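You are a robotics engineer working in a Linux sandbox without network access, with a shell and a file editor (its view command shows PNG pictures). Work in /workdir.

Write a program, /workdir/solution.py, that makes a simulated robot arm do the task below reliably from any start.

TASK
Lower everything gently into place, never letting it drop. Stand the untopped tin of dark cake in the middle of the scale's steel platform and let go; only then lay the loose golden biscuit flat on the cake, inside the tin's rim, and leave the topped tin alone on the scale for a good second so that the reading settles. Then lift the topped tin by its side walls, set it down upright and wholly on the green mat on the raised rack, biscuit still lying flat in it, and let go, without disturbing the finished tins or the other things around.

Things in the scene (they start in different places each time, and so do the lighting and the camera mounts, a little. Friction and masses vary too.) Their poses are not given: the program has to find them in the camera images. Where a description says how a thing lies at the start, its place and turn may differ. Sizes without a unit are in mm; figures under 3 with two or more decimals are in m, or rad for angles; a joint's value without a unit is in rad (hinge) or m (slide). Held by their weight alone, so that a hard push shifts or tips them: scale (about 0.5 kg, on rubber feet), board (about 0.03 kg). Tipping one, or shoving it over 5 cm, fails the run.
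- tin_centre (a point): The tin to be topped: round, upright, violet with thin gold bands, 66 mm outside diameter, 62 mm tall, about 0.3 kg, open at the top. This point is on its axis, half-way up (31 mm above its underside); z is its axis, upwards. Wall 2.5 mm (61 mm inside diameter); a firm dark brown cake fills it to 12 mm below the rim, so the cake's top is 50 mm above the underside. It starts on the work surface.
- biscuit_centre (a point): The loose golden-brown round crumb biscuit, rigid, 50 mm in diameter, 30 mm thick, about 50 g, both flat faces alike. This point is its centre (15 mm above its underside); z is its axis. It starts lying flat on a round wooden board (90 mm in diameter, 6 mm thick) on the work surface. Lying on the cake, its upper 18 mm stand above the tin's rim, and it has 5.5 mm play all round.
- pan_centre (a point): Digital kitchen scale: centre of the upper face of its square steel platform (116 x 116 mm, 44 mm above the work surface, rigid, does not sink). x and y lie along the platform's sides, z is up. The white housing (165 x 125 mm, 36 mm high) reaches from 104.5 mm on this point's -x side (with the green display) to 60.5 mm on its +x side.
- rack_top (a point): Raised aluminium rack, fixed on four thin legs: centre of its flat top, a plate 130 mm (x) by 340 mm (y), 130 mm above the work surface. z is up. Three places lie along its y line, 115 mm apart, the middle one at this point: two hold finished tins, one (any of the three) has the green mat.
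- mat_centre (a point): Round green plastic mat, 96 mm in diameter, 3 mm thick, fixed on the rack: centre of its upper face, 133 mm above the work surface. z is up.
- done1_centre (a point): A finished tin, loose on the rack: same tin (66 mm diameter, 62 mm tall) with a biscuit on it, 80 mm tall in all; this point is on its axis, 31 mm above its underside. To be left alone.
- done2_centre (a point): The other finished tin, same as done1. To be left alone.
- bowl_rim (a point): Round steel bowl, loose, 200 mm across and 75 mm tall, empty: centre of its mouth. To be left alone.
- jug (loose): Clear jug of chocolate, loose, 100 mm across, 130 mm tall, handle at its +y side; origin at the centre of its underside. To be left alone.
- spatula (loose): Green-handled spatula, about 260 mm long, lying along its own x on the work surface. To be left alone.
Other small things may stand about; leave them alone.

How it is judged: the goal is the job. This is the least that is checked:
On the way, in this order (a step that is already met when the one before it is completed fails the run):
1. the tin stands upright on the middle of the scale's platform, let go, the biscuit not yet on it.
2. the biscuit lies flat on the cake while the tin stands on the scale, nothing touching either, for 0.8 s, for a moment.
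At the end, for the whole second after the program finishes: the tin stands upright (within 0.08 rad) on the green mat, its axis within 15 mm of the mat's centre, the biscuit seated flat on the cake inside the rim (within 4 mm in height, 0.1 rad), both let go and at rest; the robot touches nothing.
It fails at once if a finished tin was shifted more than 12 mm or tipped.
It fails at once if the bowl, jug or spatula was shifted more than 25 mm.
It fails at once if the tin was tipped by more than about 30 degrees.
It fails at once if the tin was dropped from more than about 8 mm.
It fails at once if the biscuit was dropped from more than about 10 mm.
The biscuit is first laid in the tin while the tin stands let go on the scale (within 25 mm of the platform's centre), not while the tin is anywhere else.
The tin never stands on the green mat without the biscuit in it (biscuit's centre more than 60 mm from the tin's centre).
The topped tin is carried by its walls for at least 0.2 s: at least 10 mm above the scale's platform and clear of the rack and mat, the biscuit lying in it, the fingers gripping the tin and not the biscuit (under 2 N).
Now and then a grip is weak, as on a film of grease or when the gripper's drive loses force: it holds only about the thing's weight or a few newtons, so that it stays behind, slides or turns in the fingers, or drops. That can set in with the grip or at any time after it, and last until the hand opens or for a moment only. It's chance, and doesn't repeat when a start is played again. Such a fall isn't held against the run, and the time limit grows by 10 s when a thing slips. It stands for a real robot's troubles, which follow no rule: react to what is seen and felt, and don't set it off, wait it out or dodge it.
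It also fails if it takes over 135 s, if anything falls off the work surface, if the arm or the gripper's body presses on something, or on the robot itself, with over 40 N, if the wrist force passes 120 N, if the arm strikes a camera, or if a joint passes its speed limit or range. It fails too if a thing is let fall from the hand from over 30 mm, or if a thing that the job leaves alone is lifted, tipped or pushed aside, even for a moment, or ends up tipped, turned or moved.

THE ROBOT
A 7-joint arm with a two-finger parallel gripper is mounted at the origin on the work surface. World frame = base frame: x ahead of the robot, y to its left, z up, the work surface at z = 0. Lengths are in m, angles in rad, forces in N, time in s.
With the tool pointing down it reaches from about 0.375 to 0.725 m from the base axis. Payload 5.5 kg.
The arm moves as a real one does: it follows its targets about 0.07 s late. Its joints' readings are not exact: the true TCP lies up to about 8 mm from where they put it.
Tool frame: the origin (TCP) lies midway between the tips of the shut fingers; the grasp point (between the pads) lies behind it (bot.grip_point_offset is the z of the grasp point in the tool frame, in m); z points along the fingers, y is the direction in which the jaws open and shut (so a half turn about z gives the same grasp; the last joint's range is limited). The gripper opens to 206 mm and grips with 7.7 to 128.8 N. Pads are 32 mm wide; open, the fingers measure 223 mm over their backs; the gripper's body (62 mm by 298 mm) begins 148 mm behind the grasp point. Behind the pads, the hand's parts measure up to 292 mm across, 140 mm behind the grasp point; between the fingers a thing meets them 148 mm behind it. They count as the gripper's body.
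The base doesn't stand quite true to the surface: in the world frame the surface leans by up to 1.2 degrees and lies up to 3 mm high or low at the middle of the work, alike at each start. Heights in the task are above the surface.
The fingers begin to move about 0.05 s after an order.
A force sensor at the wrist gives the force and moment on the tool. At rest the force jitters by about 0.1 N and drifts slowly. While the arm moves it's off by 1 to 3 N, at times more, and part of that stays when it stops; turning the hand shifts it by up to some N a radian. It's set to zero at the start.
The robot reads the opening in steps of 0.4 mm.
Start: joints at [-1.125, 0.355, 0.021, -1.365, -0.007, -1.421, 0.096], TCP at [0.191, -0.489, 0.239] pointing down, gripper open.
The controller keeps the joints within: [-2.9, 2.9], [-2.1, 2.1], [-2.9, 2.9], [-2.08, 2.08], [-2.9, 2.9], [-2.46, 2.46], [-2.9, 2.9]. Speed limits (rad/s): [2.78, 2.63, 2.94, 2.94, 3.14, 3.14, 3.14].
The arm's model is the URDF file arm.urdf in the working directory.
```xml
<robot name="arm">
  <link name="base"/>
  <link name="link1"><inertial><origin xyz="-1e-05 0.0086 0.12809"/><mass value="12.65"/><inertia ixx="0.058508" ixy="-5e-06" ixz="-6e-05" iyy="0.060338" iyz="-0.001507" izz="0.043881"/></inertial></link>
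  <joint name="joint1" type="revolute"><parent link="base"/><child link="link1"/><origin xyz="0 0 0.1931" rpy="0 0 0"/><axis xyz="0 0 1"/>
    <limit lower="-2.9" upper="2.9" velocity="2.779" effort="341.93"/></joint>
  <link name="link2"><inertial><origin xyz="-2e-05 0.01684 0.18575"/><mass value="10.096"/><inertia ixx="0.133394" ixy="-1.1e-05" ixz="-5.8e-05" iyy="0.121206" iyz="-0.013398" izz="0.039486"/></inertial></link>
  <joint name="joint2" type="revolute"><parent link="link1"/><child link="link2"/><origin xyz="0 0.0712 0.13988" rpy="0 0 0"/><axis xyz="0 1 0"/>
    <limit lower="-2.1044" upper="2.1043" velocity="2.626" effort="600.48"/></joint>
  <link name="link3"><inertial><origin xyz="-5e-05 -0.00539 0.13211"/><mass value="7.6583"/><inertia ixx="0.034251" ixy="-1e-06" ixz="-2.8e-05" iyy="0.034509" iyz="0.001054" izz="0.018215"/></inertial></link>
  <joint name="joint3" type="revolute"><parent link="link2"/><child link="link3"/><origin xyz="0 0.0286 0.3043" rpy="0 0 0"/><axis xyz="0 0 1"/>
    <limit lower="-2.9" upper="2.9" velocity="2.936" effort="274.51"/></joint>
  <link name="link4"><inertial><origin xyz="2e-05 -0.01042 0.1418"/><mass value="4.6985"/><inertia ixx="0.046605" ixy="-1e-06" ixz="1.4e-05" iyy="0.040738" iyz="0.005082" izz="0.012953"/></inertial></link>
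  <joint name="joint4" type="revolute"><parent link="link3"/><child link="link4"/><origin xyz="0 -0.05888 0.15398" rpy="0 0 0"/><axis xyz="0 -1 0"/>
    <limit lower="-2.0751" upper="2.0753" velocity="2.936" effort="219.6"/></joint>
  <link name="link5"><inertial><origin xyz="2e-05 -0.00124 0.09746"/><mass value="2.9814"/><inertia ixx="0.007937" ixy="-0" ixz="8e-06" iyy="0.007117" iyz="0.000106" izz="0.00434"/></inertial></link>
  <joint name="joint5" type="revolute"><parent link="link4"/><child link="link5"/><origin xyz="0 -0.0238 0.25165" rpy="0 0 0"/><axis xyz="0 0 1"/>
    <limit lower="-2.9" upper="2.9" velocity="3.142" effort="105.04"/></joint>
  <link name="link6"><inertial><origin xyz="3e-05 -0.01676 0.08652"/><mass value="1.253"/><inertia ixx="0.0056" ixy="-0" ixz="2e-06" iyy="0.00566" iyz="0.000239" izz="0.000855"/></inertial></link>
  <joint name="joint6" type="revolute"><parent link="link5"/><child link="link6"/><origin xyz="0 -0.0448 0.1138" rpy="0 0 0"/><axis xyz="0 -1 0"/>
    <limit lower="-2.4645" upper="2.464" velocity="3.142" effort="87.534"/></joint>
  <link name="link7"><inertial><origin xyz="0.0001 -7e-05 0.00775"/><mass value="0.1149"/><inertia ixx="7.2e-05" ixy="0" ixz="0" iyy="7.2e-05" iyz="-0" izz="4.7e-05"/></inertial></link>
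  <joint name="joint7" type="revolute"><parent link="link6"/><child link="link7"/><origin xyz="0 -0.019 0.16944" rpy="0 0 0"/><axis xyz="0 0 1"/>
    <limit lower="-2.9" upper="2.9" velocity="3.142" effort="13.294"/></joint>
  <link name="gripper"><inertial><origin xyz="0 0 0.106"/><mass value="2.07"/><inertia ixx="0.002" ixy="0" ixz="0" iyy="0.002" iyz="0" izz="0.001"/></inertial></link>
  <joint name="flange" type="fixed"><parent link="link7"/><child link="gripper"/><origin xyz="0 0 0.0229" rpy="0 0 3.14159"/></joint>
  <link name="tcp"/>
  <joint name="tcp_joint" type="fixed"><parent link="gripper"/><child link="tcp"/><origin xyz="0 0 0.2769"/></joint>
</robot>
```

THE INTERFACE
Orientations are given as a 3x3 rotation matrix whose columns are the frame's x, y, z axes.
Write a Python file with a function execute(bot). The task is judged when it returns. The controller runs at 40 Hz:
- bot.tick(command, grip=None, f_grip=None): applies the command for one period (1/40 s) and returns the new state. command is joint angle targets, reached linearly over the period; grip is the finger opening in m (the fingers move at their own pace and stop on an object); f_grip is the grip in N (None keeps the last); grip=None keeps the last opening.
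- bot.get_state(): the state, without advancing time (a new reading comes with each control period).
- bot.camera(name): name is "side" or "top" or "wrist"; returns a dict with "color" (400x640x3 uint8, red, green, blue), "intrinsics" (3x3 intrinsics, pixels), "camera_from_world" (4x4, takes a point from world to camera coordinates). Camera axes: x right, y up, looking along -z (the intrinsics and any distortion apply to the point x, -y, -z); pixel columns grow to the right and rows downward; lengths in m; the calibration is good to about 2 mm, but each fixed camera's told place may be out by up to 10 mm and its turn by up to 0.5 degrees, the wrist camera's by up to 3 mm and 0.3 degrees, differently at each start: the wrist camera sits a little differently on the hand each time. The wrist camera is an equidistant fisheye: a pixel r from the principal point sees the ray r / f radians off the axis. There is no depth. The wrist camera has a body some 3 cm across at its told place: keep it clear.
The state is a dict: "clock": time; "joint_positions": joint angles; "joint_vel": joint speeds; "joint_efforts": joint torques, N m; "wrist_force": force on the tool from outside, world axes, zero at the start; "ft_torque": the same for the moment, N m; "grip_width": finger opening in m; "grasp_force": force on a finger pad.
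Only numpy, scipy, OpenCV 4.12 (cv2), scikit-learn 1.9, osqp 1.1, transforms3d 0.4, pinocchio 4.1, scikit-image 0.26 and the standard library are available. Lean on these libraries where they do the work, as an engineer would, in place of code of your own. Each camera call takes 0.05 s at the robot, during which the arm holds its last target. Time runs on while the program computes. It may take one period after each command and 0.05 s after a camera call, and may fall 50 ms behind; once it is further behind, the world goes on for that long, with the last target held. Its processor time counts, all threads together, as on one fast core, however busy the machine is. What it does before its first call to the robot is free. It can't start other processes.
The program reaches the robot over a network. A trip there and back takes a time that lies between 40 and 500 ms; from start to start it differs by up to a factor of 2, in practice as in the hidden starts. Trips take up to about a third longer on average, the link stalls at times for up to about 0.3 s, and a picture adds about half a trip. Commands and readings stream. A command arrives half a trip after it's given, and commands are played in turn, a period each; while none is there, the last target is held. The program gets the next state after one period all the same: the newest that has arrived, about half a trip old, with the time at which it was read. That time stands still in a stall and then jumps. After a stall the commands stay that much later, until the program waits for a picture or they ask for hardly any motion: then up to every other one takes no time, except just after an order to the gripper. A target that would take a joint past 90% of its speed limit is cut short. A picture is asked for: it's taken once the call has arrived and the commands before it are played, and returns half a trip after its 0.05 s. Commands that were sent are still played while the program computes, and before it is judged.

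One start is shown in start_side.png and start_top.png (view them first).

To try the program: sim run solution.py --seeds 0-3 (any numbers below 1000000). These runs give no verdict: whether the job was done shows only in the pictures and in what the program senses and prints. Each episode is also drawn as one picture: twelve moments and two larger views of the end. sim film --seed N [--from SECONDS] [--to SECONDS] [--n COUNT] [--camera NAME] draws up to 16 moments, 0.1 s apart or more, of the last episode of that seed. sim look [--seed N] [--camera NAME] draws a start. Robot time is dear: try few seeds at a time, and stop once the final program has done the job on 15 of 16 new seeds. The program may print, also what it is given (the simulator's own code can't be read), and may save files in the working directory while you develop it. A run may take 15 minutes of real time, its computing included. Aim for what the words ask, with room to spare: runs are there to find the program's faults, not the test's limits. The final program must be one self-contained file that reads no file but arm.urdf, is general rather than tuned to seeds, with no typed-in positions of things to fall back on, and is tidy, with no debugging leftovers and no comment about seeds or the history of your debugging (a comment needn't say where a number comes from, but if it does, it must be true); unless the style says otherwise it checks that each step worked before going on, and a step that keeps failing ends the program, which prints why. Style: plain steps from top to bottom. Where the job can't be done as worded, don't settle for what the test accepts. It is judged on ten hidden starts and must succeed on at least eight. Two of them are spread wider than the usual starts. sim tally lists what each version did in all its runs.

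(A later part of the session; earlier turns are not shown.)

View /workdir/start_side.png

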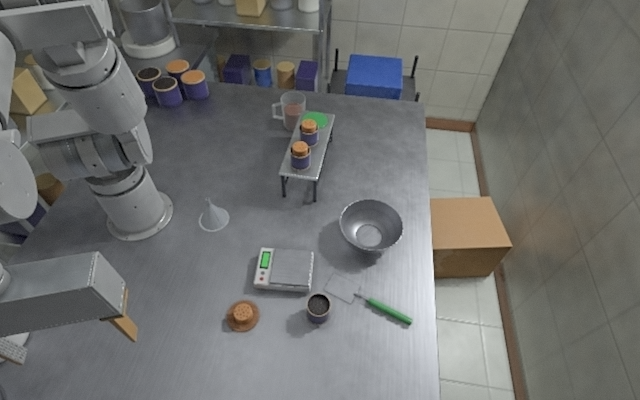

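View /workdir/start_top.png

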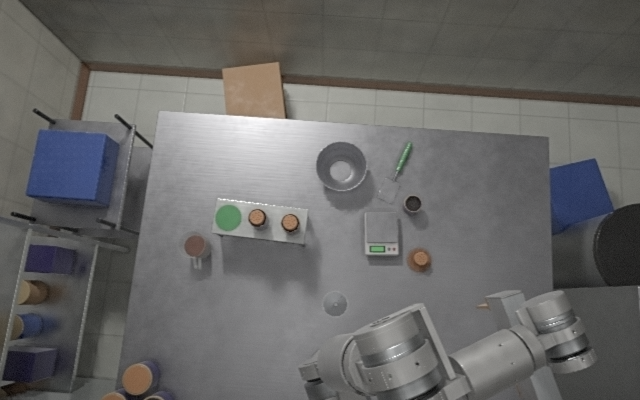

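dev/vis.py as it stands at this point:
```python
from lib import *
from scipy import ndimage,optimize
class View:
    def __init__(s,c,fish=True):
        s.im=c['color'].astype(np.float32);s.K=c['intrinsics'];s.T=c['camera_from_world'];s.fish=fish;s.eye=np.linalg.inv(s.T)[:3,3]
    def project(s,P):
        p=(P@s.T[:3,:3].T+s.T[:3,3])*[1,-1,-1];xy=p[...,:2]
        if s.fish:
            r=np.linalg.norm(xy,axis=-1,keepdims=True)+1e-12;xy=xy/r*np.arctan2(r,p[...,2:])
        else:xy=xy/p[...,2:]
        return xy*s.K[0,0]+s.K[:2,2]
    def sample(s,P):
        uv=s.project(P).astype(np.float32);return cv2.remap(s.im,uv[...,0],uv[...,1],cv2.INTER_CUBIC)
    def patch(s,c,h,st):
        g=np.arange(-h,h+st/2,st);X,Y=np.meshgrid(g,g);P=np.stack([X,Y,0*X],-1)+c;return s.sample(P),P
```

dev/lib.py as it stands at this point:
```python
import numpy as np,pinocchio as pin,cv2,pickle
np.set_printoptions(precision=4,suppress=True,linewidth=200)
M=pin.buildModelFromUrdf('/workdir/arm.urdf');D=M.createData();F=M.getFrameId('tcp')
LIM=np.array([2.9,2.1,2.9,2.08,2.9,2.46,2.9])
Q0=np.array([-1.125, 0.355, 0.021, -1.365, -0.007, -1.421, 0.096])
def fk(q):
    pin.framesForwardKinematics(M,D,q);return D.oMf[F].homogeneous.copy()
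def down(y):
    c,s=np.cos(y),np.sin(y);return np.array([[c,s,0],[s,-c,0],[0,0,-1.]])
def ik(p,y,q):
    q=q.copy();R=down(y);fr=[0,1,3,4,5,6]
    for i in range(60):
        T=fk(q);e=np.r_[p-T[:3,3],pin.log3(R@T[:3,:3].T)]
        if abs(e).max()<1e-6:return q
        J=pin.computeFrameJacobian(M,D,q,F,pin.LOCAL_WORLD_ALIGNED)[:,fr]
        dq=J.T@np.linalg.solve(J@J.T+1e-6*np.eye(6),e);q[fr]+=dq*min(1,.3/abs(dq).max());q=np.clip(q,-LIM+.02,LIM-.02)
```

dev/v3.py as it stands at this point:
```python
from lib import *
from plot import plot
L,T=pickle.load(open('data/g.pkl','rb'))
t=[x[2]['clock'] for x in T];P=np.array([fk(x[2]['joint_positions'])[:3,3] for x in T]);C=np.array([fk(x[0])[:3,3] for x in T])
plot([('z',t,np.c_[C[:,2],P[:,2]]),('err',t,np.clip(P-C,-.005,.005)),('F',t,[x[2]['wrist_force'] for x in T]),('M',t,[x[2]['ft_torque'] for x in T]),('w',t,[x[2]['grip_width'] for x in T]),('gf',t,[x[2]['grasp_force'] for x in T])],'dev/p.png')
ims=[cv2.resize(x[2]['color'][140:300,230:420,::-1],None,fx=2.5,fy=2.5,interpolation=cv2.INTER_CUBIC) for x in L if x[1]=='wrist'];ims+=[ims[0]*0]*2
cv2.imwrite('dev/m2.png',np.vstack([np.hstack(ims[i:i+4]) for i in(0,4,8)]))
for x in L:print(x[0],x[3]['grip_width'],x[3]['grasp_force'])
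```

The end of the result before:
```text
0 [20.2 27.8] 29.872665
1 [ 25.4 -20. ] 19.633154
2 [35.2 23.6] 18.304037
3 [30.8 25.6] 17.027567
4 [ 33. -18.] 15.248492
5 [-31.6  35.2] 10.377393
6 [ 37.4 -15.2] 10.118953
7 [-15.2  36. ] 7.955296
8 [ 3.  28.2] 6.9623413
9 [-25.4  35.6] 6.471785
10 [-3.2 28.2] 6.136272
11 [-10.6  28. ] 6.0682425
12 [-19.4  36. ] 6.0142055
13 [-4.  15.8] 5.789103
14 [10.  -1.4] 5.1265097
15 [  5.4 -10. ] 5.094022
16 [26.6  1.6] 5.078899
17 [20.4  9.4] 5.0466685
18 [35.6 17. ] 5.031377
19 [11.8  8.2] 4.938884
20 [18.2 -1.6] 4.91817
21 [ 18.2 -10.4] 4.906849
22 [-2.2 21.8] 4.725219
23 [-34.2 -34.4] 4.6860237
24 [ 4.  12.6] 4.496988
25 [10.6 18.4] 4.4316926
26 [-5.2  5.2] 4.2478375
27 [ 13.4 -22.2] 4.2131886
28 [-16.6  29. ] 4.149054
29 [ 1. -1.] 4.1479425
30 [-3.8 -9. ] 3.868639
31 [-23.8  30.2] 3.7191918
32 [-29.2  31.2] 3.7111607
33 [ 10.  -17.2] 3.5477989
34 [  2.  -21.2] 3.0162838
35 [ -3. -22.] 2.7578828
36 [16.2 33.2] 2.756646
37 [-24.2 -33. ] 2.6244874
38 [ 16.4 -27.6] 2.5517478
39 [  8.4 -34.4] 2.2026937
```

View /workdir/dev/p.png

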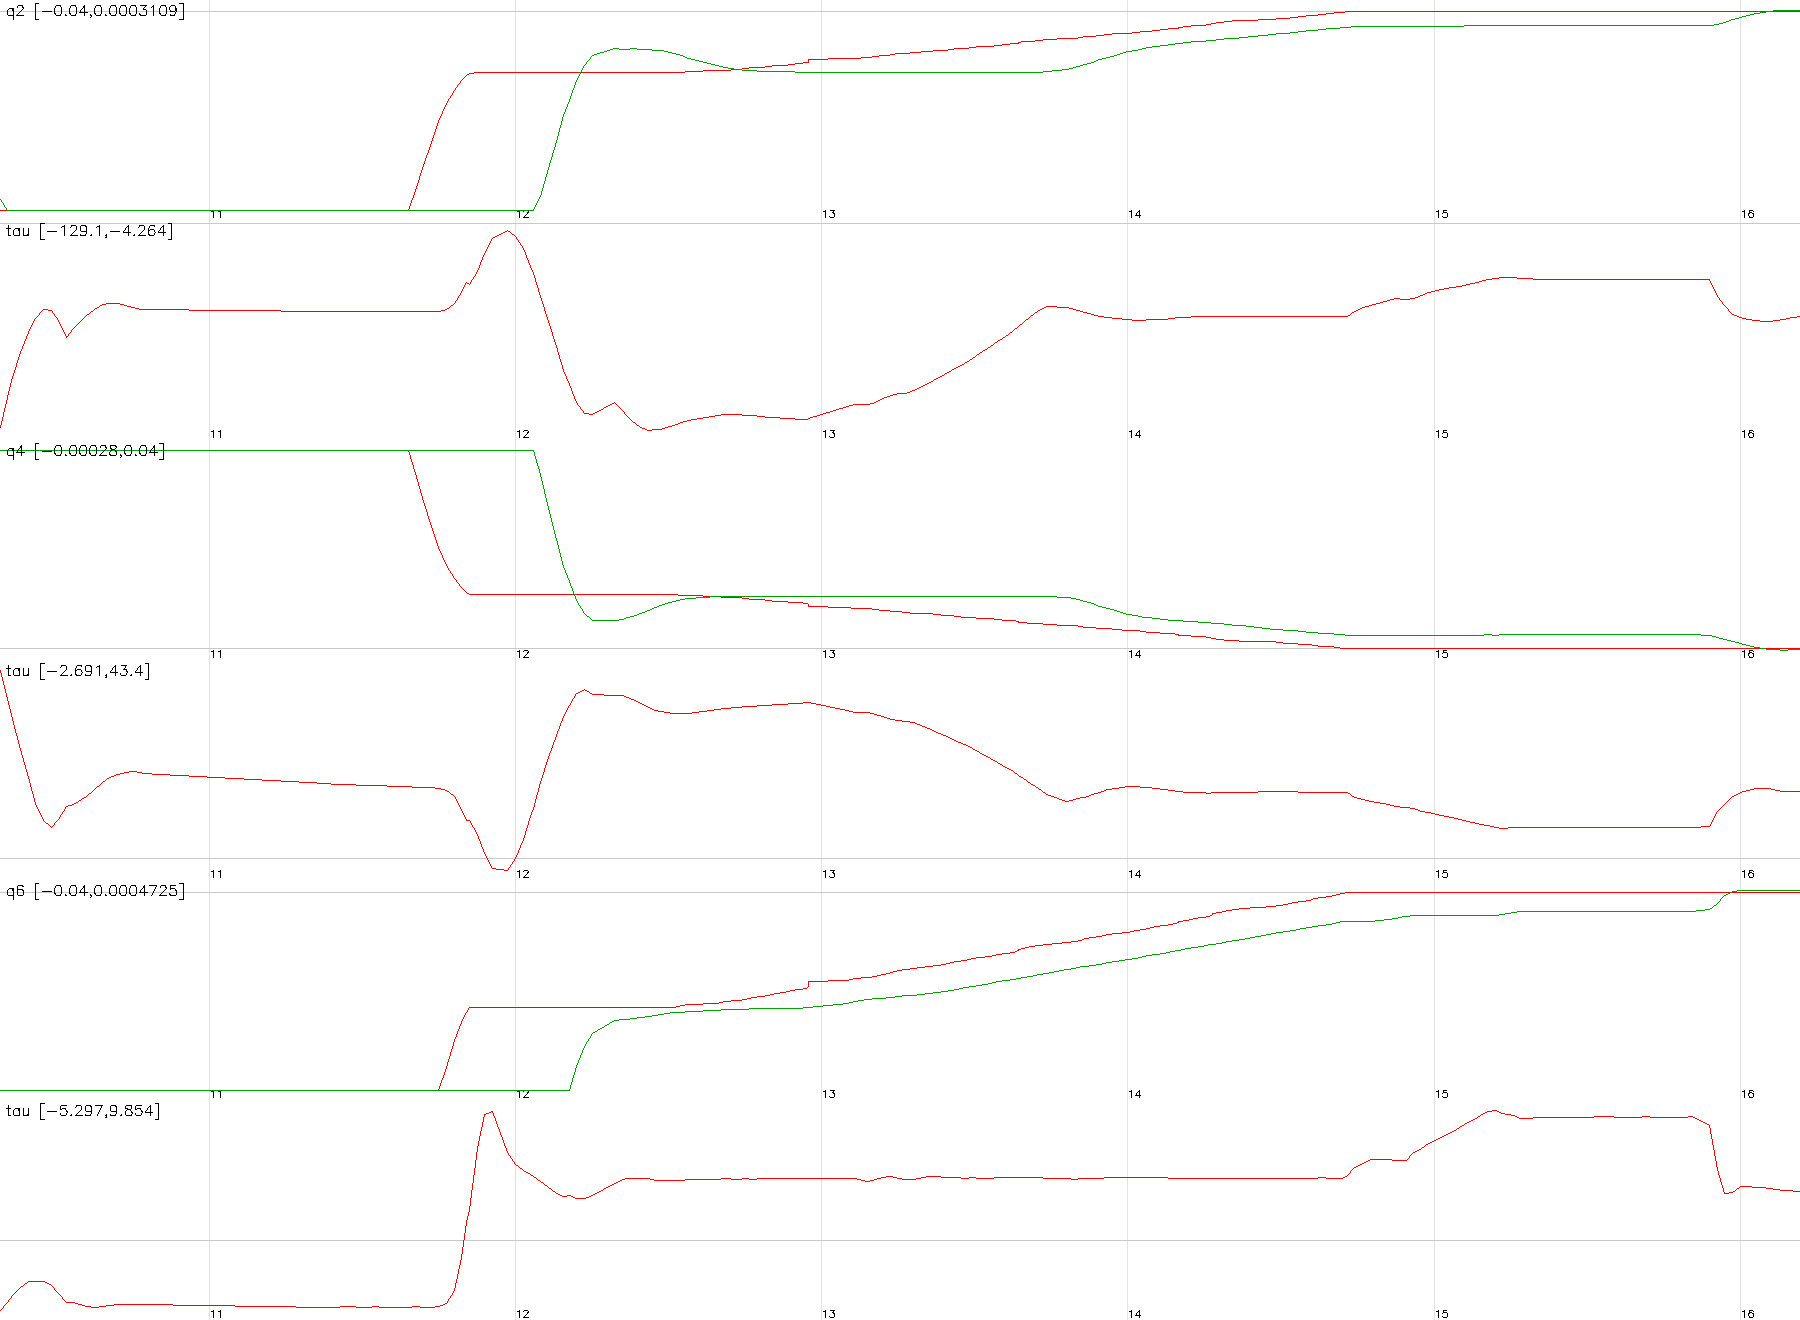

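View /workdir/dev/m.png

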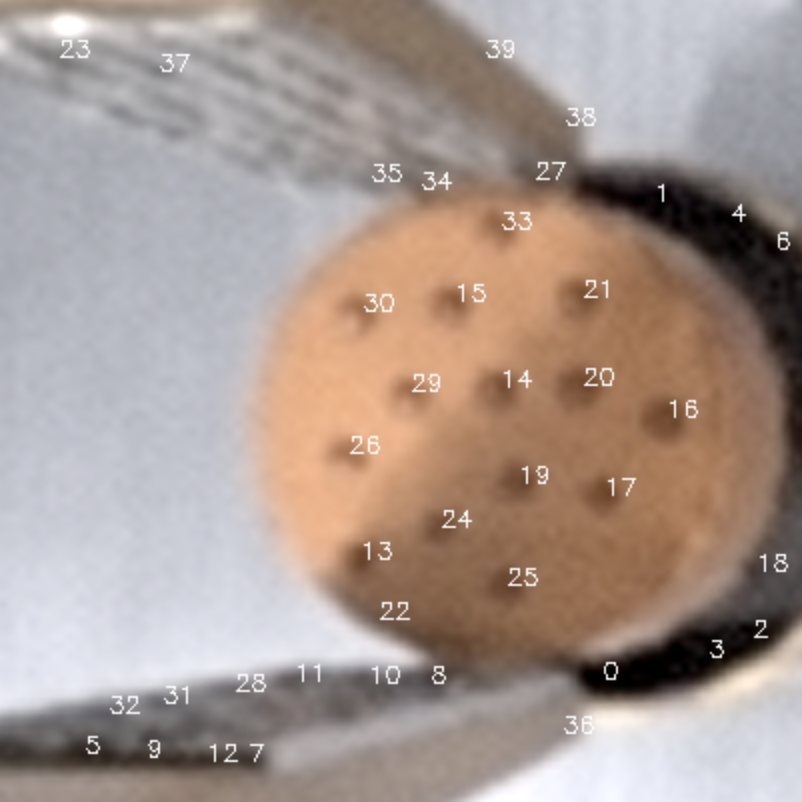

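```bash
cd /workdir; cat > dev/v6.py <<'E'
from vis import *
p=np.array([[-4,15.8],[10,-1.4],[5.4,-10],[26.6,1.6],[20.4,9.4],[11.8,8.2],[18.2,-1.6],[18.2,-10.4],[4,12.6],[10.6,18.4],[-5.2,5.2],[1,-1],[-3.8,-9],[10,-17.2]])
z=p@[1,1j];i=np.arange(14);res=[]
for s in(1,-1):
  for th in np.arange(0,6.28,.1):
    m=20*np.sqrt((i+.5)/14)*np.exp(1j*(th+s*i*2.39996))
    a,b=optimize.linear_sum_assignment(abs(m[:,None]+z.mean()-z[None])**2)
    f=lambda x:(x[0]+1j*x[1]+x[2]*np.sqrt((i+x[4])/14)*np.exp(1j*(x[3]+s*i*x[5]))-z[b]).view(float)
    r=optimize.least_squares(f,[8,1,20,th,.5,2.4],bounds=([-99,-99,0,-9,0,2],[99,99,99,9,3,3]));res.append((r.cost,s,r.x,r.fun))
print(min(res,key=lambda r:r[0]))
E
python dev/v6.py
```

```text
(np.float64(0.477136835438654), 1, array([ 8.9566,  2.2477, 19.7636,  5.0084,  0.5596,  2.3974]), array([ 0.109 , -0.1318,  0.015 , -0.0074,  0.104 ,  0.1253,  0.0632,  0.284 , -0.0601, -0.2506,  0.0763,  0.2895,  0.1359, -0.1572, -0.0746, -0.0567, -0.1902,  0.1237,  0.2832,  0.065 , -0.2781,
        0.0803,  0.3037,  0.0057, -0.3524, -0.3886, -0.1349,  0.0187]))
```

```bash
cd /workdir; cat > dev/perc.py <<'E'
import cv2
import numpy as np
from scipy import ndimage, optimize
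from skimage.feature import peak_local_max

UP = np.array([0.0, 0.0, 1.0])
TIN_R, TIN_BORE_R, TIN_H, CAKE_H = 0.033, 0.0305, 0.062, 0.050
BISCUIT_R, BISCUIT_H, BOARD_R, BOARD_H = 0.025, 0.030, 0.045, 0.006
MAT_R=.048
DIMPLES = 0.020 * np.sqrt((np.arange(14) + 0.5) / 14) * np.exp(2.39996j * np.arange(14))

def flat(z):
    """Complex numbers x + iy as horizontal vectors."""
    z = np.asarray(z)
    return np.stack([z.real, z.imag, np.zeros(z.shape)], axis=-1)

def ring(count):
    return flat(np.exp(2j * np.pi * np.arange(count) / count))

class View:
    def __init__(self, shot, fisheye):
        self.fisheye = fisheye
        self.K, self.pose = shot["intrinsics"], shot["camera_from_world"]
        self.eye = np.linalg.inv(self.pose)[:3, 3]
        steel = np.median(shot["color"][100:280:4, 160:480:4].reshape(-1, 3), axis=0)
        r, g, b = cv2.split(shot["color"].astype(np.float32))
        r, g, b = r / float(steel[0]), g / float(steel[1]), b / float(steel[2])
        self.light = (r + g + b) / 3
        self.green = g - np.maximum(r, b)
        self.gold = r - b
        self.red = r - g

    def project(self, points):
        p = (points @ self.pose[:3, :3].T + self.pose[:3, 3]) * [1, -1, -1]
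        if self.fisheye:
            r = np.linalg.norm(p[..., :2], axis=-1, keepdims=True) + 1e-12
            xy = p[..., :2] / r * np.arctan2(r, p[..., 2:])
        else:
            xy = p[..., :2] / p[..., 2:]
        return xy * np.diag(self.K)[:2] + self.K[:2, 2]

    def sample(self, channel, points):
        pixels = self.project(points).astype(np.float32)
        return cv2.remap(channel, pixels, None, cv2.INTER_CUBIC, borderMode=cv2.BORDER_REPLICATE)

    def at_height(self, point, z):
        return self.eye + (point - self.eye) * (z - self.eye[2]) / (point[2] - self.eye[2])

def grid(centre, half, step):
    axis = np.arange(-half, half + step / 2, step)
    return centre + flat(axis[None, :] + 1j * axis[:, None])

def fit_circle(view, channel, guess, radius, search, min_step):
    """edge where channel rises outward"""
    step = 0.001
    points = grid(guess, search + radius + 0.008, step)
    image = cv2.GaussianBlur(view.sample(channel, points), (0, 0), 1.0)
    gy, gx = np.gradient(image)
    norm = np.hypot(gx, gy) + min_step / 3
    best = (-np.inf,)
    for r in radius * np.array([0.92, 0.96, 1.0, 1.04, 1.08]):
        offsets = grid(np.zeros(3), round(r / step + 2) * step, step)
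        dist = np.linalg.norm(offsets, axis=-1) + 1e-9
        band = np.maximum(0, 1 - abs(dist - r) / step)
        band = band / dist / band.sum()
        votes = sum(cv2.filter2D(g / norm, -1, band * offsets[..., k], borderType=cv2.BORDER_CONSTANT) for k, g in enumerate((gx, gy)))
        votes[np.linalg.norm(points - guess, axis=-1) > search] = -1
        cell = np.unravel_index(votes.argmax(), votes.shape)
        if votes[cell] > best[0]:
            best = votes[cell], view.eye + (points[cell] - view.eye) * radius / r
    centre, spokes = best[1], ring(90)
    for reach in (0.003, 0.0015):
        radii = radius + np.arange(-reach - .001, reach + .001, 0.0001)
        profiles = view.sample(channel, centre + spokes[:, None] * radii[:, None])
        slope = ndimage.gaussian_filter1d(profiles, 5, axis=1, order=1)[:, 10:-10]
        peak = slope.argmax(axis=1)
        good = (slope.max(axis=1) * 25 > min_step) & (peak > 0) & (peak < slope.shape[1] - 1)
        if good.sum() < 30:
            return None
        edge = centre + spokes[good] * radii[10 + peak[good], None]
        def misfit(c):
            on_plane = view.eye + (edge - view.eye) * (c[2] - view.eye[2]) / (edge[0, 2] - view.eye[2])
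            return np.linalg.norm(on_plane - c, axis=1) - radius
        fit = optimize.least_squares(misfit, centre, loss="cauchy", f_scale=0.0003, x_scale=0.001)
        centre = fit.x
    return centre, (abs(fit.fun) < 0.0006).sum() / 90, best[0]

def find_biscuit(view, guess, search):
    step = 0.0005
    points = grid(guess, search + 0.03, step)
    pits = ndimage.gaussian_laplace(np.log(np.maximum(view.sample(view.light, points), 0.02)), 2.4)
    pits[view.sample(view.gold, points) < 0.08] = 0
    cells = peak_local_max(pits, min_distance=5, threshold_abs=0.002, num_peaks=200)
    if len(cells) < 10:
        return None
    offsets = np.ones(pits.shape, np.uint8); offsets[tuple(cells.T)] = 0
    gap = np.minimum(cv2.distanceTransform(offsets, cv2.DIST_L2, 3) * step, 0.0025)
    turns = np.exp(1j * np.radians(np.arange(0, 360, 4)))
    shapes = np.concatenate([size * turns[:, None] * face for size in (0.93, 1.0, 1.07) for face in (DIMPLES, DIMPLES.conj())])
    spots = cells[:, 1] + 1j * cells[:, 0]
    trial = spots[:, None, None] + (shapes - shapes[:, :1]) / step
    cost = ndimage.map_coordinates(gap, [trial.imag, trial.real], order=0, cval=0.0025).mean(axis=-1)
    spot, shape = np.unravel_index(cost.argmin(), cost.shape)
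    nearest = abs(trial[spot, shape][:, None] - spots).argmin(axis=1)
    found = abs(trial[spot, shape] - spots[nearest]) * step < 0.0025
    if found.sum() < 10:
        return None
    rows, cols = cells[nearest[found]].T
    vertex = lambda a, b, c: 0.5 * (a - c) / (a - 2 * b + c)
    seen = points[rows, cols] + step * flat(vertex(pits[rows, cols - 1], pits[rows, cols], pits[rows, cols + 1]) + 1j * vertex(pits[rows - 1, cols], pits[rows, cols], pits[rows + 1, cols]))
    model = flat(shapes[shape] * abs(DIMPLES[0] / shapes[shape, 0]))[found]
    from scipy.spatial.transform import Rotation
    def misfit(x):
        dimples = x[:3] + Rotation.from_rotvec(x[3:]).apply(model)
        return np.r_[(view.project(dimples) - view.project(seen)).ravel(), W * x[3:5]]
    out=[]
    for W in (100,1):
        fit = optimize.least_squares(misfit, np.r_[(seen - model).mean(axis=0), 0, 0, 0], loss="soft_l1" if W==1 else 'linear', f_scale=0.3, x_scale=[.001]*3+[.02]*3)
        out.append(fit.x)
    return out[0][:3], out[1], found.sum(), np.std(fit.fun), cost.min()
E
cat > dev/t1.py <<'E'
from lib import *
from perc import *
import glob,time
def tri(rs):
    A=0;b=0
    for e,p in rs:
        d=(p-e)/np.linalg.norm(p-e);P=np.eye(3)-np.outer(d,d);A=A+P;b=b+P@e
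    return np.linalg.solve(A,b)
for f in sorted(glob.glob('data/s_*')):
    L=[x for x in pickle.load(open(f,'rb')) if x[1]=='wrist'];print(f);G={};R={}
    for tag,n,c,s,q in L:
        v=View(c,True);g=G.setdefault(tag,fk(q)[:3,3]*[1,1,0]);t=time.time()
        if tag=='tin':r=fit_circle(v,np.log(v.light+.15),g+UP*.062,TIN_BORE_R,.04,.15);r2=fit_circle(v,v.light,g+UP*.062,TIN_BORE_R,.04,.1);print('   lin',r2)
        elif tag=='bis':r=find_biscuit(v,g+UP*.036,.04)
        elif tag=='mat':r=fit_circle(v,-v.green,g+UP*.133,MAT_R,.04,.05)
        else:continue
        print(tag,r,round(time.time()-t,2));R.setdefault(tag,[]).append((v.eye,r[0]))
    for k in('tin','bis'):print('stereo',k,tri(R[k][:2]))
L,T=pickle.load(open('data/g.pkl','rb'))
for i,(tag,n,c,s,q) in enumerate(L[2:]):
    v=View(c,True);p=fk(q)[:3,3]
    if i<4:r=fit_circle(v,v.light,p*[1,1,0]+UP*(.062 if i<3 else .124),TIN_BORE_R,.03,.1)
    else:r=find_biscuit(v,p*[1,1,0]+UP*(.036 if i<7 else p[2]+.014),.03)
    print(tag,r,r[0]-v.eye)
    if i>7:print('  rim',fit_circle(v,v.light,p*[1,1,0]+UP*.062,TIN_BORE_R,.015,.1))
E
python dev/t1.py
cat > dev/t2.py <<'E'
from lib import *
from perc import *
import glob
exec(open('dev/t1.py').read().split('for f in')[0])
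out=[]
for f in sorted(glob.glob('data/s_*')):
    L=[x for x in pickle.load(open(f,'rb')) if x[0]=='pan'];g=fk(L[0][4])[:3,3]*[1,1,0]+UP*.036;A=[];B=[]
    for tag,n,c,s,q in L:
        v=View(c,True);P=grid(g+[-.06,0,0],.08,.0005)
        def cen(ch,P):
            im=v.sample(ch,P);m=im>.5*im.max();l,n=ndimage.label(m);m=l==l.ravel()[im.argmax()];print(im.max(),m.sum()*.25);return P[m].mean(0)
        d=cen(v.green,P);b=cen(v.red,grid(d+[0,-.055,0],.025,.0005));A.append((v.eye,d));B.append((v.eye,b))
    d,b=tri(A),tri(B);print(d,b,np.linalg.norm((d-b)[:2]))
    ey=(d-b)*[1,1,0];ey/=np.linalg.norm(ey);ex=np.cross(ey,UP)
    v=View(L[0][2],True);row=[]
    for dz in(0,.008):
        X,Y=np.meshgrid(np.arange(-.04,.16,.00033333),np.arange(-.12,.08,.00033333))
        im=v.sample(L[0][2]['color'],d+X[...,None]*ex+Y[...,None]*ey+dz*UP)[:600,:600,::-1].copy()
        for k in range(0,600,30):im[k,::6]=(0,0,255);im[::6,k]=(0,0,255)
        row.append(im)
    out.append(np.vstack(row))
cv2.imwrite('dev/m.png',np.hstack(out))
E
python dev/t2.py
```

View /workdir/dev/m.png

```text
data/s_61084.pkl
   lin (array([ 0.5244, -0.4299,  0.0622]), np.float64(0.8888888888888888), np.float32(0.8421086))
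tin (array([ 0.5234, -0.4303,  0.057 ]), np.float64(0.8666666666666667), np.float32(0.8408989)) 0.05
   lin (array([ 0.5241, -0.4295,  0.0641]), np.float64(1.0), np.float32(0.8645153))
tin (array([ 0.5243, -0.4289,  0.0592]), np.float64(0.9666666666666667), np.float32(0.8586996)) 0.05
   lin (array([ 0.5264, -0.4276,  0.0617]), np.float64(0.9777777777777777), np.float32(0.856842))
tin (array([ 0.5264, -0.4264,  0.0561]), np.float64(0.9888888888888889), np.float32(0.8567529)) 0.05
   lin (array([ 0.5278, -0.4295,  0.0652]), np.float64(0.8111111111111111), np.float32(0.8322754))
tin (array([ 0.5291, -0.4294,  0.0601]), np.float64(0.7777777777777778), np.float32(0.8549987)) 0.05
bis (array([ 0.5497, -0.3146,  0.0382]), array([ 0.5501, -0.3146,  0.04  , -0.0152, -0.0494, -0.002 ]), np.int64(14), np.float64(0.11218867314276575), np.float32(0.00030245)) 0.05
bis (array([ 0.5491, -0.3149,  0.0409]), array([ 0.5491, -0.3148,  0.0406,  0.0048, -0.0025, -0.0039]), np.int64(14), np.float64(0.11945662588614897), np.float32(0.00052765716)) 0.03
mat (array([0.4961, 0.1107, 0.1283]), np.float64(0.6555555555555556), np.float32(0.7097914)) 0.04
stereo tin [ 0.5244 -0.4298  0.0626]
stereo bis [ 0.5494 -0.3145  0.0374]
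data/s_69788.pkl
   lin (array([ 0.5599, -0.2439,  0.0588]), np.float64(0.9888888888888889), np.float32(0.8499677))
tin (array([ 0.5591, -0.2442,  0.0541]), np.float64(0.9444444444444444), np.float32(0.83498305)) 0.05
   lin (array([ 0.5601, -0.2438,  0.0614]), np.float64(0.9888888888888889), np.float32(0.8565812))
tin (array([ 0.5602, -0.2434,  0.057 ]), np.float64(0.9888888888888889), np.float32(0.83876944)) 0.05
   lin (array([ 0.5645, -0.2445,  0.0601]), np.float64(0.9888888888888889), np.float32(0.8532541))
tin (array([ 0.5646, -0.2437,  0.0553]), np.float64(0.9777777777777777), np.float32(0.83938193)) 0.05
   lin (array([ 0.564 , -0.2486,  0.0613]), np.float64(0.9777777777777777), np.float32(0.8594365))
tin (array([ 0.5656, -0.2486,  0.0561]), np.float64(0.9333333333333333), np.float32(0.8491005)) 0.05
bis (array([ 0.4281, -0.3291,  0.0331]), array([ 0.428 , -0.3291,  0.0323,  0.0098,  0.0264, -0.0391]), np.int64(14), np.float64(0.1366407649626499), np.float32(0.0005707929)) 0.04
bis (array([ 0.4275, -0.3294,  0.0346]), array([ 0.4275, -0.3294,  0.0347, -0.0122,  0.0065,  0.033 ]), np.int64(14), np.float64(0.1577343733856922), np.float32(0.00053668575)) 0.04
mat (array([0.5659, 0.2727, 0.1257]), np.float64(0.5777777777777777), np.float32(0.6937295)) 0.04
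stereo tin [ 0.5602 -0.2438  0.0594]
stereo bis [ 0.4277 -0.3291  0.0313]
data/s_92836.pkl
   lin (array([ 0.4721, -0.2742,  0.0589]), np.float64(0.9666666666666667), np.float32(0.86598116))
tin (array([ 0.4712, -0.2744,  0.0524]), np.float64(0.9333333333333333), np.float32(0.8509679)) 0.05
   lin (array([ 0.472 , -0.2742,  0.0602]), np.float64(1.0), np.float32(0.8325287))
tin (array([ 0.4724, -0.2736,  0.0558]), np.float64(0.9555555555555556), np.float32(0.8455367)) 0.05
   lin (array([ 0.4732, -0.2705,  0.0616]), np.float64(0.8444444444444444), np.float32(0.8332481))
tin (array([ 0.4734, -0.2692,  0.0564]), np.float64(0.8777777777777778), np.float32(0.8563019)) 0.05
   lin (array([ 0.477 , -0.271 ,  0.0599]), np.float64(1.0), np.float32(0.85497963))
tin (array([ 0.4786, -0.2706,  0.0552]), np.float64(0.9888888888888889), np.float32(0.84650296)) 0.05
bis (array([ 0.5472, -0.4102,  0.0381]), array([ 0.5471, -0.4103,  0.0377,  0.014 ,  0.0123, -0.0173]), np.int64(14), np.float64(0.1415952547535962), np.float32(0.00040477148)) 0.04
bis (array([ 0.5466, -0.4102,  0.0389]), array([ 0.5464, -0.4104,  0.0413, -0.0714,  0.0411, -0.0115]), np.int64(14), np.float64(0.19654128920604533), np.float32(0.00036615002)) 0.04
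mat (array([0.3901, 0.206 , 0.1248]), np.float64(0.5666666666666667), np.float32(0.69015384)) 0.04
stereo tin [ 0.4723 -0.2742  0.0585]
stereo bis [ 0.5469 -0.4102  0.0369]
above (array([ 0.56  , -0.2439,  0.0593]), np.float64(0.9333333333333333), np.float32(0.84316075)) [-0.0714 -0.0153 -0.3001]
around (array([ 0.5602, -0.2442,  0.0614]), np.float64(1.0), np.float32(0.86158574)) [-0.0695 -0.0164 -0.2239]
grip (array([ 0.5599, -0.2365,  0.0608]), np.float64(0.9444444444444444), np.float32(0.85231256)) [-0.0699 -0.0087 -0.2245]
lift (array([ 0.56  , -0.2367,  0.1232]), np.float64(0.9), np.float32(0.84841645)) [-0.0697 -0.0087 -0.2243]
above (array([ 0.4282, -0.3291,  0.0329]), array([ 0.4284, -0.329 ,  0.0339, -0.0074, -0.0331,  0.0337]), np.int64(14), np.float64(0.16584046673210853), np.float32(0.0004980643)) [-0.0712 -0.0202 -0.3252]
around (array([ 0.428 , -0.3293,  0.0335]), array([ 0.4287, -0.3291,  0.0357, -0.0064, -0.0644,  0.0331]), np.int64(14), np.float64(0.1032148779881728), np.float32(0.00038546076)) [-0.0719 -0.0202 -0.2458]
grip (array([ 0.4278, -0.3189,  0.0335]), array([ 0.4283, -0.3188,  0.0354, -0.0057, -0.0587,  0.0296]), np.int64(14), np.float64(0.14471425542460506), np.float32(0.0005662786)) [-0.0717 -0.0089 -0.2459]
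lift (array([ 0.4265, -0.3182,  0.1209]), array([ 0.427 , -0.3182,  0.1226,  0.0177, -0.0474,  0.0266]), np.int64(14), np.float64(0.14605402572651424), np.float32(0.0004195679)) [-0.0722 -0.0087 -0.2458]
over (array([ 0.5564, -0.236 ,  0.1204]), array([ 0.5573, -0.2359,  0.1235,  0.0052, -0.0753,  0.0288]), np.int64(14), np.float64(0.19300752408881225), np.float32(0.0006049)) [-0.0723 -0.0083 -0.2458]
  rim (array([ 0.5625, -0.2369,  0.071 ]), np.float64(0.5555555555555556), np.float32(0.52543163))
over (array([ 0.5579, -0.2367,  0.102 ]), array([ 0.5585, -0.2366,  0.1043,  0.0038, -0.0662,  0.0301]), np.int64(14), np.float64(0.19557788243336735), np.float32(0.0006538035)) [-0.0716 -0.0086 -0.245 ]
  rim (array([ 0.5623, -0.2367,  0.0708]), np.float64(0.45555555555555555), np.float32(0.52556944))
0.5105161 944.75
0.517896 91.5
0.49423832 961.25
0.53127414 87.75
[ 0.6197 -0.118   0.0408] [ 0.6186 -0.1812  0.0408] 0.06322223568576928
0.5419871 901.25
0.5339221 88.0
0.49062133 899.0
0.51241267 84.25
[ 0.5428 -0.004   0.0367] [ 0.5534 -0.066   0.0357] 0.0629639323522439
0.48172167 898.75
0.38453126 90.75
0.5111986 936.25
0.4647439 82.25
[ 0.5962 -0.2078  0.0391] [ 0.5982 -0.271   0.04  ] 0.063227648083301
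```

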